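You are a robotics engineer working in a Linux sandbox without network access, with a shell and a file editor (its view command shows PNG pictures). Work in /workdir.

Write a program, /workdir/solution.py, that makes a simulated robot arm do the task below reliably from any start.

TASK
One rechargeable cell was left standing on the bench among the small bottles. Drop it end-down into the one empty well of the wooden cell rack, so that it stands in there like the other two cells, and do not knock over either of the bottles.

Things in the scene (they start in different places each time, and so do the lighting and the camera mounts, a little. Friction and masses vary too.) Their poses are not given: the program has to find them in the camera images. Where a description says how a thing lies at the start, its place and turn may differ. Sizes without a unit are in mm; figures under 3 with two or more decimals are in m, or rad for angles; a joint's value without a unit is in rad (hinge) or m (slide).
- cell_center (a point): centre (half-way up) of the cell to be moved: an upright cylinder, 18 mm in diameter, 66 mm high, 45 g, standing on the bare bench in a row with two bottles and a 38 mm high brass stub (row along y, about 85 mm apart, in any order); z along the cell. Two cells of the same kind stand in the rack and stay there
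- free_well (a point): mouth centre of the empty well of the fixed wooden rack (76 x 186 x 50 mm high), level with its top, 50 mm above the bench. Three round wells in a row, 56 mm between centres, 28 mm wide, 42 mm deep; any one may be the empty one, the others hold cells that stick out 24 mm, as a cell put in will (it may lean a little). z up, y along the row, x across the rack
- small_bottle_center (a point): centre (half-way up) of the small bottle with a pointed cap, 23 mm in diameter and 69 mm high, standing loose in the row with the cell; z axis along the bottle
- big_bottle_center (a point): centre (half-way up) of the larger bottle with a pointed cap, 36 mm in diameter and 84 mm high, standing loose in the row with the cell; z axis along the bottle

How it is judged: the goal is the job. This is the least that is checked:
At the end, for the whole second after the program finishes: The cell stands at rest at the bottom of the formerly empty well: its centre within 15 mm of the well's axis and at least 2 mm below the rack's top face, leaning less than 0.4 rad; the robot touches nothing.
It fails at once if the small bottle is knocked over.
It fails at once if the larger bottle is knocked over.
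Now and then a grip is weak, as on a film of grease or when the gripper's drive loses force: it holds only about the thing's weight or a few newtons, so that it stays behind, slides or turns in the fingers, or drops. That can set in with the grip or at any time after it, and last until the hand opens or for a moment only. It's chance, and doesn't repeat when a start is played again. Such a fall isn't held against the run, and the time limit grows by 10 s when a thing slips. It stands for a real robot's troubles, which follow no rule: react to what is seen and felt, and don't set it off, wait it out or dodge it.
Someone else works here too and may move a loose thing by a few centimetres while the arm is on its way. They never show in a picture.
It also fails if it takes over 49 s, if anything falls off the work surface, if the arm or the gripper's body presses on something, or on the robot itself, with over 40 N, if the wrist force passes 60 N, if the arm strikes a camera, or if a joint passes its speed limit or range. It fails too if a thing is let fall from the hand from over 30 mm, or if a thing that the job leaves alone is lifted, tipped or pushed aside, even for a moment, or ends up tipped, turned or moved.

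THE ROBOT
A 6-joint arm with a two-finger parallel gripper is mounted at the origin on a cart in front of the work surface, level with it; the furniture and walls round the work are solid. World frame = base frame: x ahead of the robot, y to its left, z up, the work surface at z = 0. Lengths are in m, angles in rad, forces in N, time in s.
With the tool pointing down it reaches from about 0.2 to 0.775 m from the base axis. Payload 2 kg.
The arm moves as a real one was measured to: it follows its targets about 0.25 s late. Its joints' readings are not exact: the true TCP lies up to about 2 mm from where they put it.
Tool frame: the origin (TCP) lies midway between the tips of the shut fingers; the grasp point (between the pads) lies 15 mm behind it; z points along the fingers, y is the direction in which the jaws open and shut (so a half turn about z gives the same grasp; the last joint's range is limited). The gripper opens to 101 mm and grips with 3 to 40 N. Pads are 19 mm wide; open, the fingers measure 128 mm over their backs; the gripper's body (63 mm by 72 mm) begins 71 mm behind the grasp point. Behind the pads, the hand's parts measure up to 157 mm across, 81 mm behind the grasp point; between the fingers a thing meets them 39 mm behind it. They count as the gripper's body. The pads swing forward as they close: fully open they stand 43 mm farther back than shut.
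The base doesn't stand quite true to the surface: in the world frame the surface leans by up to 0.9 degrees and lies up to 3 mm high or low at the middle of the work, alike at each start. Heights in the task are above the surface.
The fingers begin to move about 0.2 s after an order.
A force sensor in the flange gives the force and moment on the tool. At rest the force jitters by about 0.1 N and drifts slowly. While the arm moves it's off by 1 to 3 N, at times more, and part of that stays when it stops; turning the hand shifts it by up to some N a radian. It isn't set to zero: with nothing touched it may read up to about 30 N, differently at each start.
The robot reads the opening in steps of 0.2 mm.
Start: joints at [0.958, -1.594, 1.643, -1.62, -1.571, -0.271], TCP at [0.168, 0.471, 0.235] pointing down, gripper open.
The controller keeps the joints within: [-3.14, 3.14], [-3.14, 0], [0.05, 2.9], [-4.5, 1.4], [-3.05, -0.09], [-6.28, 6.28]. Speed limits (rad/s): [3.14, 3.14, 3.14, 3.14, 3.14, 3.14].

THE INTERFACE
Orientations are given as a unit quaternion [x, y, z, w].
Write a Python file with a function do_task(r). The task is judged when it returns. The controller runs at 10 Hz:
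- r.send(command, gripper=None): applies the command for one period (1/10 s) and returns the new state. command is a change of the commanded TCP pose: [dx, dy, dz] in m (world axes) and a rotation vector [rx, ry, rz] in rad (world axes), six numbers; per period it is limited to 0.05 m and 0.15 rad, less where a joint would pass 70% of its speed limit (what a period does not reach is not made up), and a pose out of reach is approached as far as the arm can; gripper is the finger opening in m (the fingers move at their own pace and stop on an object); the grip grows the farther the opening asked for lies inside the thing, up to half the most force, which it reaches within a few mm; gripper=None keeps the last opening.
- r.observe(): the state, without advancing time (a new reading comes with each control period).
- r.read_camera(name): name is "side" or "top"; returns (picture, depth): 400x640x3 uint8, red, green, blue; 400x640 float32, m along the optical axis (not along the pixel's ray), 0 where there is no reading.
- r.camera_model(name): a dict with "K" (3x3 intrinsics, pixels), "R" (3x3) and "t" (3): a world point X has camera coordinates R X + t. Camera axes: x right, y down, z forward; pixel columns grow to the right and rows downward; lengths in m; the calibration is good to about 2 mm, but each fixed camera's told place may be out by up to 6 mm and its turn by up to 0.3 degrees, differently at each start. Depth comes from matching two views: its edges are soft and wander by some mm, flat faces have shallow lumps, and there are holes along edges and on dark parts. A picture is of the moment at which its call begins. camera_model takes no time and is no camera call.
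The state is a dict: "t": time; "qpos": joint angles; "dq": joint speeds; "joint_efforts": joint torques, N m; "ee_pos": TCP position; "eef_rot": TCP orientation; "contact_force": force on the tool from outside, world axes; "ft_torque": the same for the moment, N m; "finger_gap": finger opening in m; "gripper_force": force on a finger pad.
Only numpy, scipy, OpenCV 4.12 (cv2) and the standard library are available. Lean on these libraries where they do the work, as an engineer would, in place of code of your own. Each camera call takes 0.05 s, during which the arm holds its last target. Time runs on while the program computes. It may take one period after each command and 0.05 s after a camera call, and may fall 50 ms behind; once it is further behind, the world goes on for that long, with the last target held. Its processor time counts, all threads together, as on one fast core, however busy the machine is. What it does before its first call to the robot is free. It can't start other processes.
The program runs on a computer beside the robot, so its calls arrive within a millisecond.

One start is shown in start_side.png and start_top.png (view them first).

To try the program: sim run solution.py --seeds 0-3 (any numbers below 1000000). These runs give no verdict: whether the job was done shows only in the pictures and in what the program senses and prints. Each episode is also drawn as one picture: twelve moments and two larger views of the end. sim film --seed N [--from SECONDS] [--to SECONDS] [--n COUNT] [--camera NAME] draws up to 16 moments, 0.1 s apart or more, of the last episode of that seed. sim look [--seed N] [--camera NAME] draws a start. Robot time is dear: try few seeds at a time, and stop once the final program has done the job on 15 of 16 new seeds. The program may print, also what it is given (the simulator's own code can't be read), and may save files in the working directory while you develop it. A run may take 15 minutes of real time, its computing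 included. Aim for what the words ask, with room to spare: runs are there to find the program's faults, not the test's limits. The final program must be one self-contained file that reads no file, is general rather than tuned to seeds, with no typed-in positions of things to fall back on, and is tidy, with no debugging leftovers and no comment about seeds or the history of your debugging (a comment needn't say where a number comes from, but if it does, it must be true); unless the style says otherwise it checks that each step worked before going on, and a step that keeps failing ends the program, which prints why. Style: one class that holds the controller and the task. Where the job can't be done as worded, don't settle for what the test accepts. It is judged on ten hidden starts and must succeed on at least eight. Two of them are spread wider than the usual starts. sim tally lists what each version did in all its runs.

View /workdir/start_side.png

View /workdir/start_top.png

```bash
cd /workdir; ls -la; sim --help; nproc; python3 -c "import scipy, numpy, cv2; print(scipy.__version__, numpy.__version__, cv2.__version__)"; python3 -c "import matplotlib"
```

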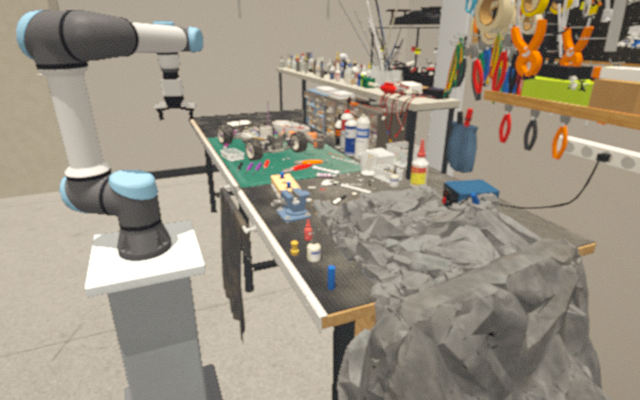

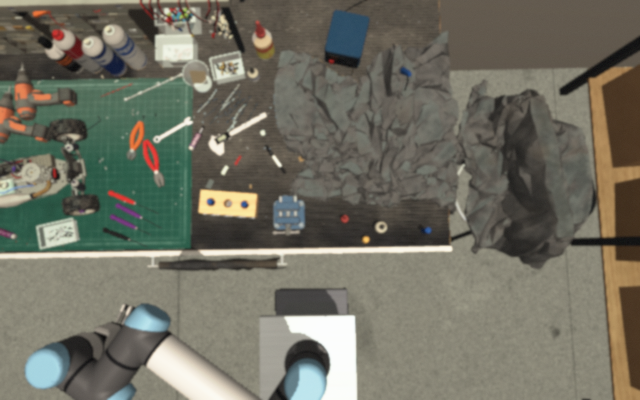

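```text
total 752
drwxr-xr-x  3 agent agent   4096 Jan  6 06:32 .
drwxr-xr-x 23 root  root    4096 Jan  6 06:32 ..
drwxr-xr-x  2 agent agent   4096 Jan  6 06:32 pics
-rw-r--r--  1 agent agent 418561 Jan  1  1970 start_side.png
-rw-r--r--  1 agent agent 333754 Jan  1  1970 start_top.png
usage: sim [-h] {run,look,film,tally} ...

positional arguments:
  {run,look,film,tally}

options:
  -h, --help            show this help message and exit
4
1.16.1 2.3.5 4.12.0
Traceback (most recent call last):
  File "<string>", line 1, in <module>
    import matplotlib
ModuleNotFoundError: No module named 'matplotlib'
```

```bash
cd /workdir; sim run --help; sim look --help; sim film --help; sim tally --help; ls pics
mkdir -p dev data; cat > dev/grab.py <<'E'
import numpy as np, pickle, time, os
def do_task(r):
    d={'s':r.observe()}
    for n in ('side','top'):
        d[n]=[r.read_camera(n) for _ in range(4)]
        d[n+'_m']=r.camera_model(n)
    k=len(os.listdir('/workdir/data'))
    pickle.dump(d,open(f'/workdir/data/{k}.pk','wb'))
    if k==0: print(d['s'],d['side_m'],d['top_m'])
E
sim run dev/grab.py --seeds 0-5; ls data
```

```text
usage: sim run [-h] [--seeds SEEDS] [--film] program

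positional arguments:
  program

options:
  -h, --help     show this help message and exit
  --seeds SEEDS
  --film
usage: sim look [-h] [--seed SEED] [--camera CAMERA]

options:
  -h, --help       show this help message and exit
  --seed SEED
  --camera CAMERA
usage: sim film [-h] [--seed SEED] [--from START] [--to STOP] [--n N]
                [--camera CAMERA]

options:
  -h, --help       show this help message and exit
  --seed SEED
  --from START
  --to STOP
  --n N
  --camera CAMERA
usage: sim tally [-h] [program]

positional arguments:
  program

options:
  -h, --help  show this help message and exit
seed 0: ran (1.7 s)
  peaks (forces smoothed over 0.04 s; joint_speed as a share of its limit): {'wrist_N': 0.02, 'joint_speed': 0.0}
seed 1: ran (1.7 s)
  peaks (forces smoothed over 0.04 s; joint_speed as a share of its limit): {'wrist_N': 0.02, 'joint_speed': 0.0}
seed 2: ran (1.7 s)
  peaks (forces smoothed over 0.04 s; joint_speed as a share of its limit): {'wrist_N': 0.02, 'joint_speed': 0.0}
  printed:
    {'t': 0.0, 'qpos': array([ 0.957732, -1.593888,  1.643412, -1.6203  , -1.570812, -0.271272]), 'dq': array([-0.0010207 , -0.00132029,  0.001799  ,  0.00071806,  0.0024789 ,
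           -0.00297789]), 'joint_efforts': array([ 6.57496124e-02, -2.12388448e+01, -2.25243211e+01, -2.48333179e+00,
           -9.28976369e-04, -4.50531016e-02]), 'ee_pos': array([0.16756574, 0.47107403, 0.23498219]), 'eef_rot': array([ 8.17060671e-01,  5.76551698e-01, -6.93333742e-06,  1.07998065e-05]), 'contact_force': array([ -0.62438536,  -5.90356612, -23.22784318]), 'ft_torque': array([ 0.19947317,  0.3169941 , -0.08526251]), 'gripper_force': 0.0, 'finger_gap': 0.100776} {'K': array([[411.39167313,   0.        , 313.99002802],
           [  0.        , 411.39167313, 198.38602804],
           [  0.        ,   0.        ,   1.        ]]), 'R': array([[ 0.92706058, -0.37467453, -0.01332931],
           [-0.15460105, -0.34965761, -0.92403359],
           [ 0.34155116,  0.85869584, -0.38207887]]), 't': array([-0.48788066,  0.15556507,  1.2207746 ])} {'K': array([[414.40213215,   0.        , 315.0716166 ],
           [  0.        , 414.40213215, 206.7997614 ],
           [  0.        ,   0.        ,   1.        ]]), 'R': array([[-0.02933241, -0.99956781,  0.00194983],
           [-0.99470805,  0.02899754, -0.09856489],
           [ 0.09846575, -0.00483065, -0.99512872]]), 't': array([-0.03023196,  0.50532479,  1.36768894])}
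seed 3: ran (1.7 s)
  peaks (forces smoothed over 0.04 s; joint_speed as a share of its limit): {'wrist_N': 0.02, 'joint_speed': 0.0}
seed 4: ran (1.7 s)
  peaks (forces smoothed over 0.04 s; joint_speed as a share of its limit): {'wrist_N': 0.02, 'joint_speed': 0.0}
seed 5: ran (1.7 s)
  peaks (forces smoothed over 0.04 s; joint_speed as a share of its limit): {'wrist_N': 0.02, 'joint_speed': 0.0}
6 run
0.pk
1.pk
2.pk
3.pk
4.pk
5.pk
```

```bash
cd /workdir; cat > dev/v.py <<'E'
import pickle,numpy as np,cv2
rows=[];rows2=[]
for k in range(6):
    d=pickle.load(open(f'data/{k}.pk','rb'))
    for n,R_ in(('top',rows),('side',rows2)):
        m=d[n+'_m'];im,dep=d[n][0]
        v,u=np.mgrid[:400,:640]
        P=(np.stack([u,v,np.ones_like(u)],-1)@np.linalg.inv(m['K']).T*dep[...,None]-m['t'])@m['R']
        z=cv2.applyColorMap(np.clip((P[...,2]+.02)/.11*255,0,255).astype('u1'),cv2.COLORMAP_TURBO);z[dep==0]=0
        sl=(slice(175,255),slice(170,460)) if n=='top' else (slice(160,310),slice(240,380))
        s=3.4 if n=='top' else 3.4
        R_.append(cv2.resize(np.hstack([im[sl][...,::-1],z[sl]]),None,fx=s,fy=s,interpolation=cv2.INTER_NEAREST))
        print(k,n,-m['R'].T@m['t'], np.abs(d[n][0][1]-d[n][1][1])[sl].mean(),np.abs(d[n][0][0].astype(int)-d[n][1][0])[sl].mean())
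cv2.imwrite('pics/a.png',np.vstack(rows));cv2.imwrite('pics/b.png',np.vstack([np.hstack(rows2[i:i+2]) for i in(0,2,4)]))
E
python3 dev/v.py
```

View /workdir/pics/a.png

View /workdir/pics/b.png

```text
0 top [ 0.36709334 -0.03826523  1.41089277] 0.066140845 0.8092097701149426
0 side [ 0.05938847 -1.17667602  0.60367642] 0.10175393 2.279952380952381
1 top [ 0.38084318 -0.03096351  1.38197697] 0.079969086 0.8383189655172414
1 side [ 0.05430572 -1.17158564  0.6085464 ] 0.10397914 2.380936507936508
2 top [ 0.38234748 -0.0387305   1.4058246 ] 0.07253739 0.8006752873563219
2 side [ 0.03634357 -1.17915822  0.60037461] 0.101673365 2.204698412698413
3 top [ 0.3810636  -0.02023865  1.3863783 ] 0.04524727 0.8222844827586206
3 side [ 0.03674088 -1.1767561   0.58536979] 0.11276745 2.24815873015873
4 top [ 0.35743234 -0.03236707  1.4085769 ] 0.06823568 0.8134482758620689
4 side [ 0.06527215 -1.1818882   0.59451392] 0.11497034 2.2223333333333333
5 top [ 0.38303581 -0.03278296  1.37859029] 0.04711753 0.8443390804597701
5 side [ 0.04332243 -1.17031098  0.6090904 ] 0.08494651 2.1787301587301586
```

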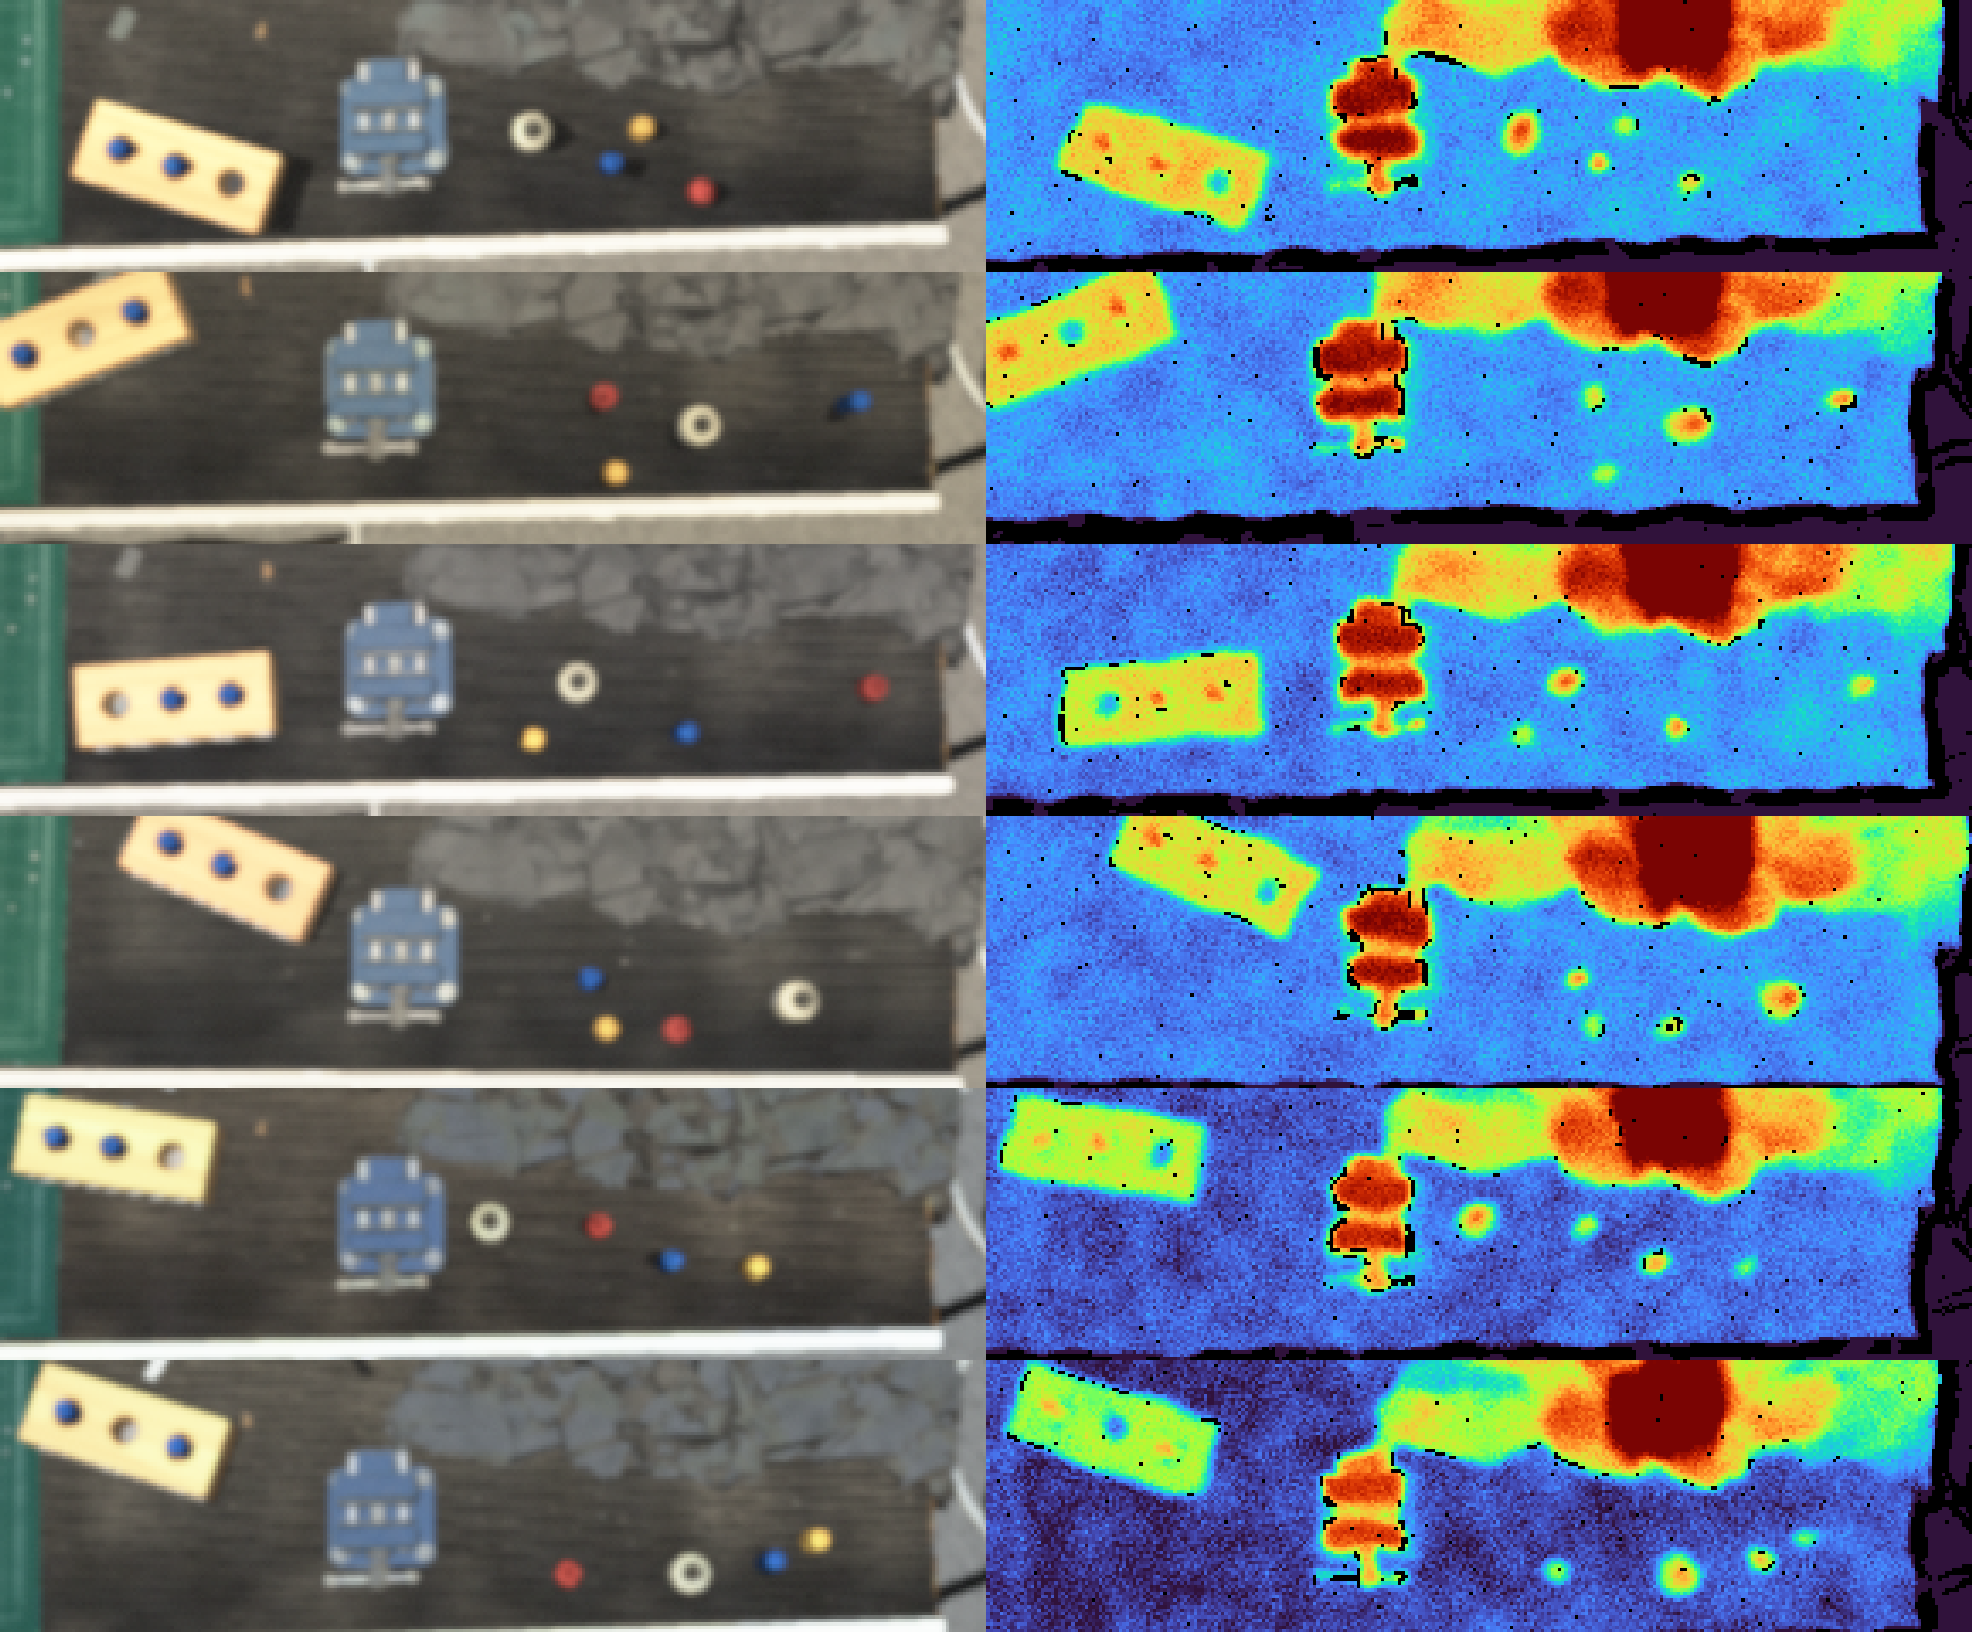

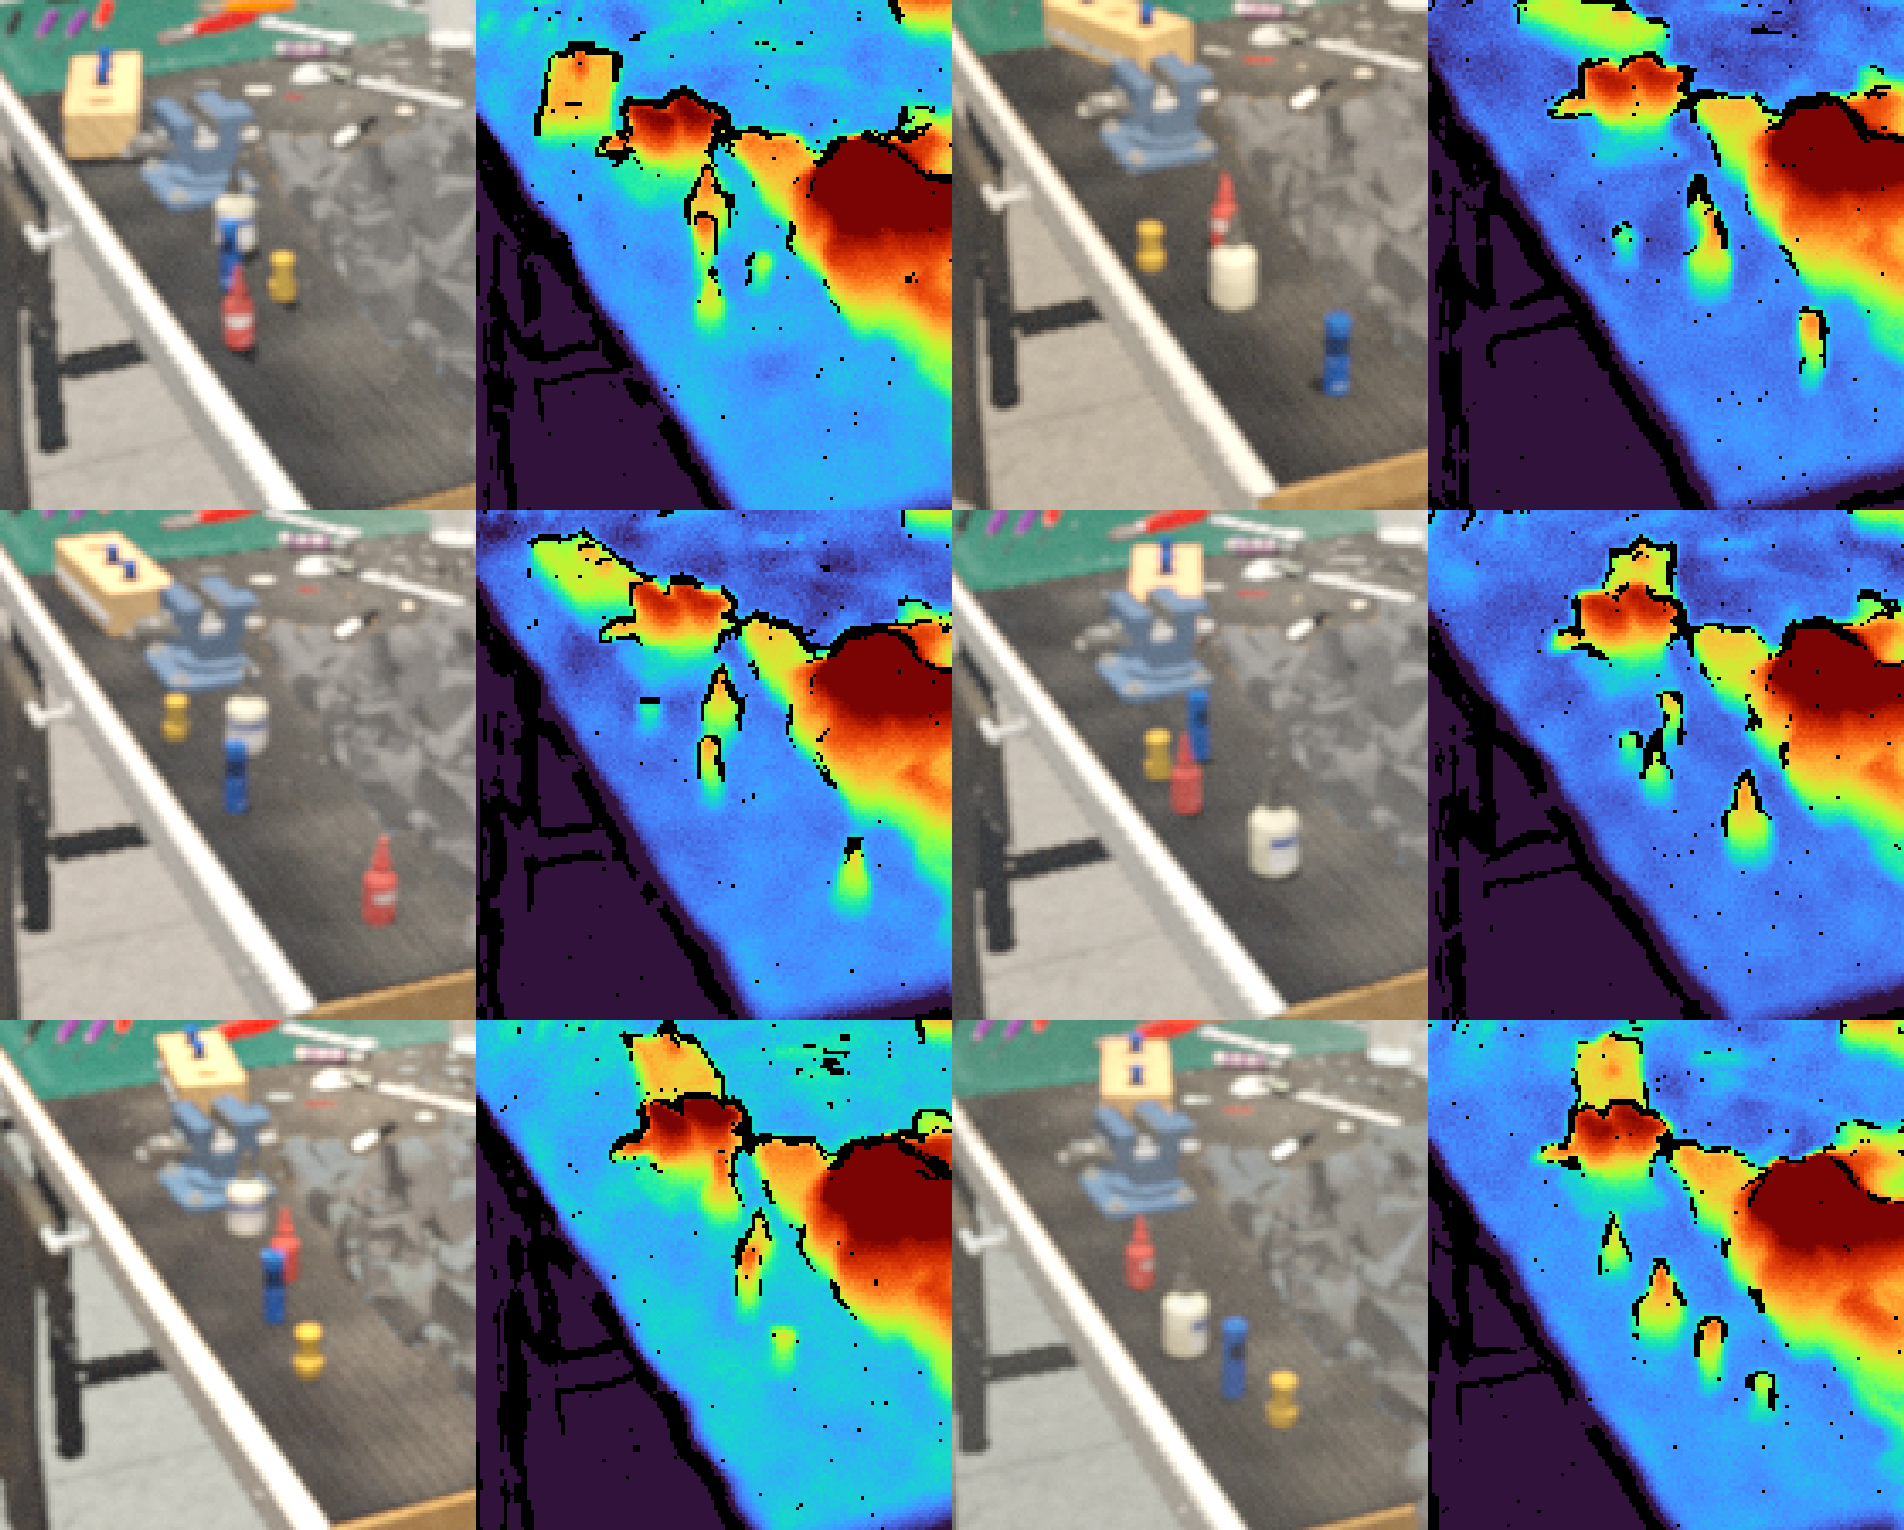

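```bash
cd /workdir; mkdir -p d2; cat > dev/ex.py <<'E'
import numpy as np, pickle, time, os
from scipy.spatial.transform import Rotation as Ro
def do_task(r):
    s=r.observe(); cp=s['ee_pos'].copy(); cR=Ro.from_quat(s['eef_rot']); log=[]; shots=[]
    def go(p,yaw,g):
        nonlocal cp,cR
        R=Ro.from_euler('z',yaw)*Ro.from_euler('x',np.pi)
        d=np.array(p)-cp; w=(R*cR.inv()).as_rotvec()
        n=int(max(np.linalg.norm(d)/.025,np.linalg.norm(w)/.08,4))+1
        u=np.linspace(0,1,n+1);u=u*u*(3-2*u)
        for a in np.diff(u): log.append(r.send(np.r_[d*a,w*a],g))
        cp=np.array(p);cR=R
        for i in range(7): log.append(r.send(np.zeros(6),g))
        print(np.round(log[-1]['ee_pos']-cp,4),log[-1]['finger_gap'],log[-1]['contact_force'])
        shot()
    def shot():
        shots.append(dict(s=r.observe(),top=r.read_camera('top'),side=r.read_camera('side')))
    shot()
    go([.45,.22,.2],np.pi/2,.044)
    go([.45,.22,.12],0,.0)
    go([.42,.0,.2],np.pi/2,.018)
    go([.40,-.2,.2],np.pi/2,.044)
    go([.40,-.2,.11],np.pi/2,.044)
    go([.40,-.35,.11],0,.044)
    go([.30,-.2,.11],np.pi/2,.0)
    k=len(os.listdir('/workdir/d2'))
    pickle.dump(dict(log=log,shots=shots,top=r.camera_model('top'),side=r.camera_model('side')),open(f'/workdir/d2/{k}.pk','wb'))
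E
sim run dev/ex.py --seeds 6
cat > dev/v2.py <<'E'
import pickle,numpy as np,cv2
d=pickle.load(open('d2/0.pk','rb'))
T=[];S=[]
for sh in d['shots']:
    for n,L,dz,h in(('top',T,.2,60),('side',S,.12,75)):
        m=d[n];p=m['K']@(m['R']@(sh['s']['ee_pos']+[0,0,dz])+m['t']);u,v=p[:2]/p[2]
        im=cv2.getRectSubPix(sh[n][0][...,::-1].copy(),(2*h,2*h),(round(u)+.5,round(v)+.5))
        L.append(cv2.resize(im,(480,480),interpolation=cv2.INTER_CUBIC))
A=T+S
cv2.imwrite('pics/a.png',np.vstack([np.hstack(A[i:i+4]) for i in range(0,16,4)]))
E
python3 dev/v2.py
```

View /workdir/pics/a.png

```text
seed 6: ran (18.0 s)
  peaks (forces smoothed over 0.04 s; joint_speed as a share of its limit): {'wrist_N': 0.91, 'joint_speed': 0.48}
  printed:
    [-0.0001  0.0001  0.    ] 0.044004 [-10.970756    22.40223097   2.35105426]
    [-0.  0.  0.] -0.0 [-5.79406978 16.45988713  2.71189638]
    [-0.      0.0001 -0.    ] 0.018012 [-10.12488708  22.13290328   2.47177312]
    [ 0.      0.0002 -0.    ] 0.044004 [-9.92365299 21.79880003  2.34054771]
    [-0.     -0.      0.0002] 0.044004 [-10.72991764  21.66317793   3.03576927]
    [-0.  0.  0.] 0.044004 [-5.5744142  16.37437997  2.4195087 ]
    [ 0. -0. -0.] -0.0 [-10.0994644   21.62455607   2.48943631]
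seed 6 drawn, picture: /workdir/pics/film_7_6.png
1 run
```

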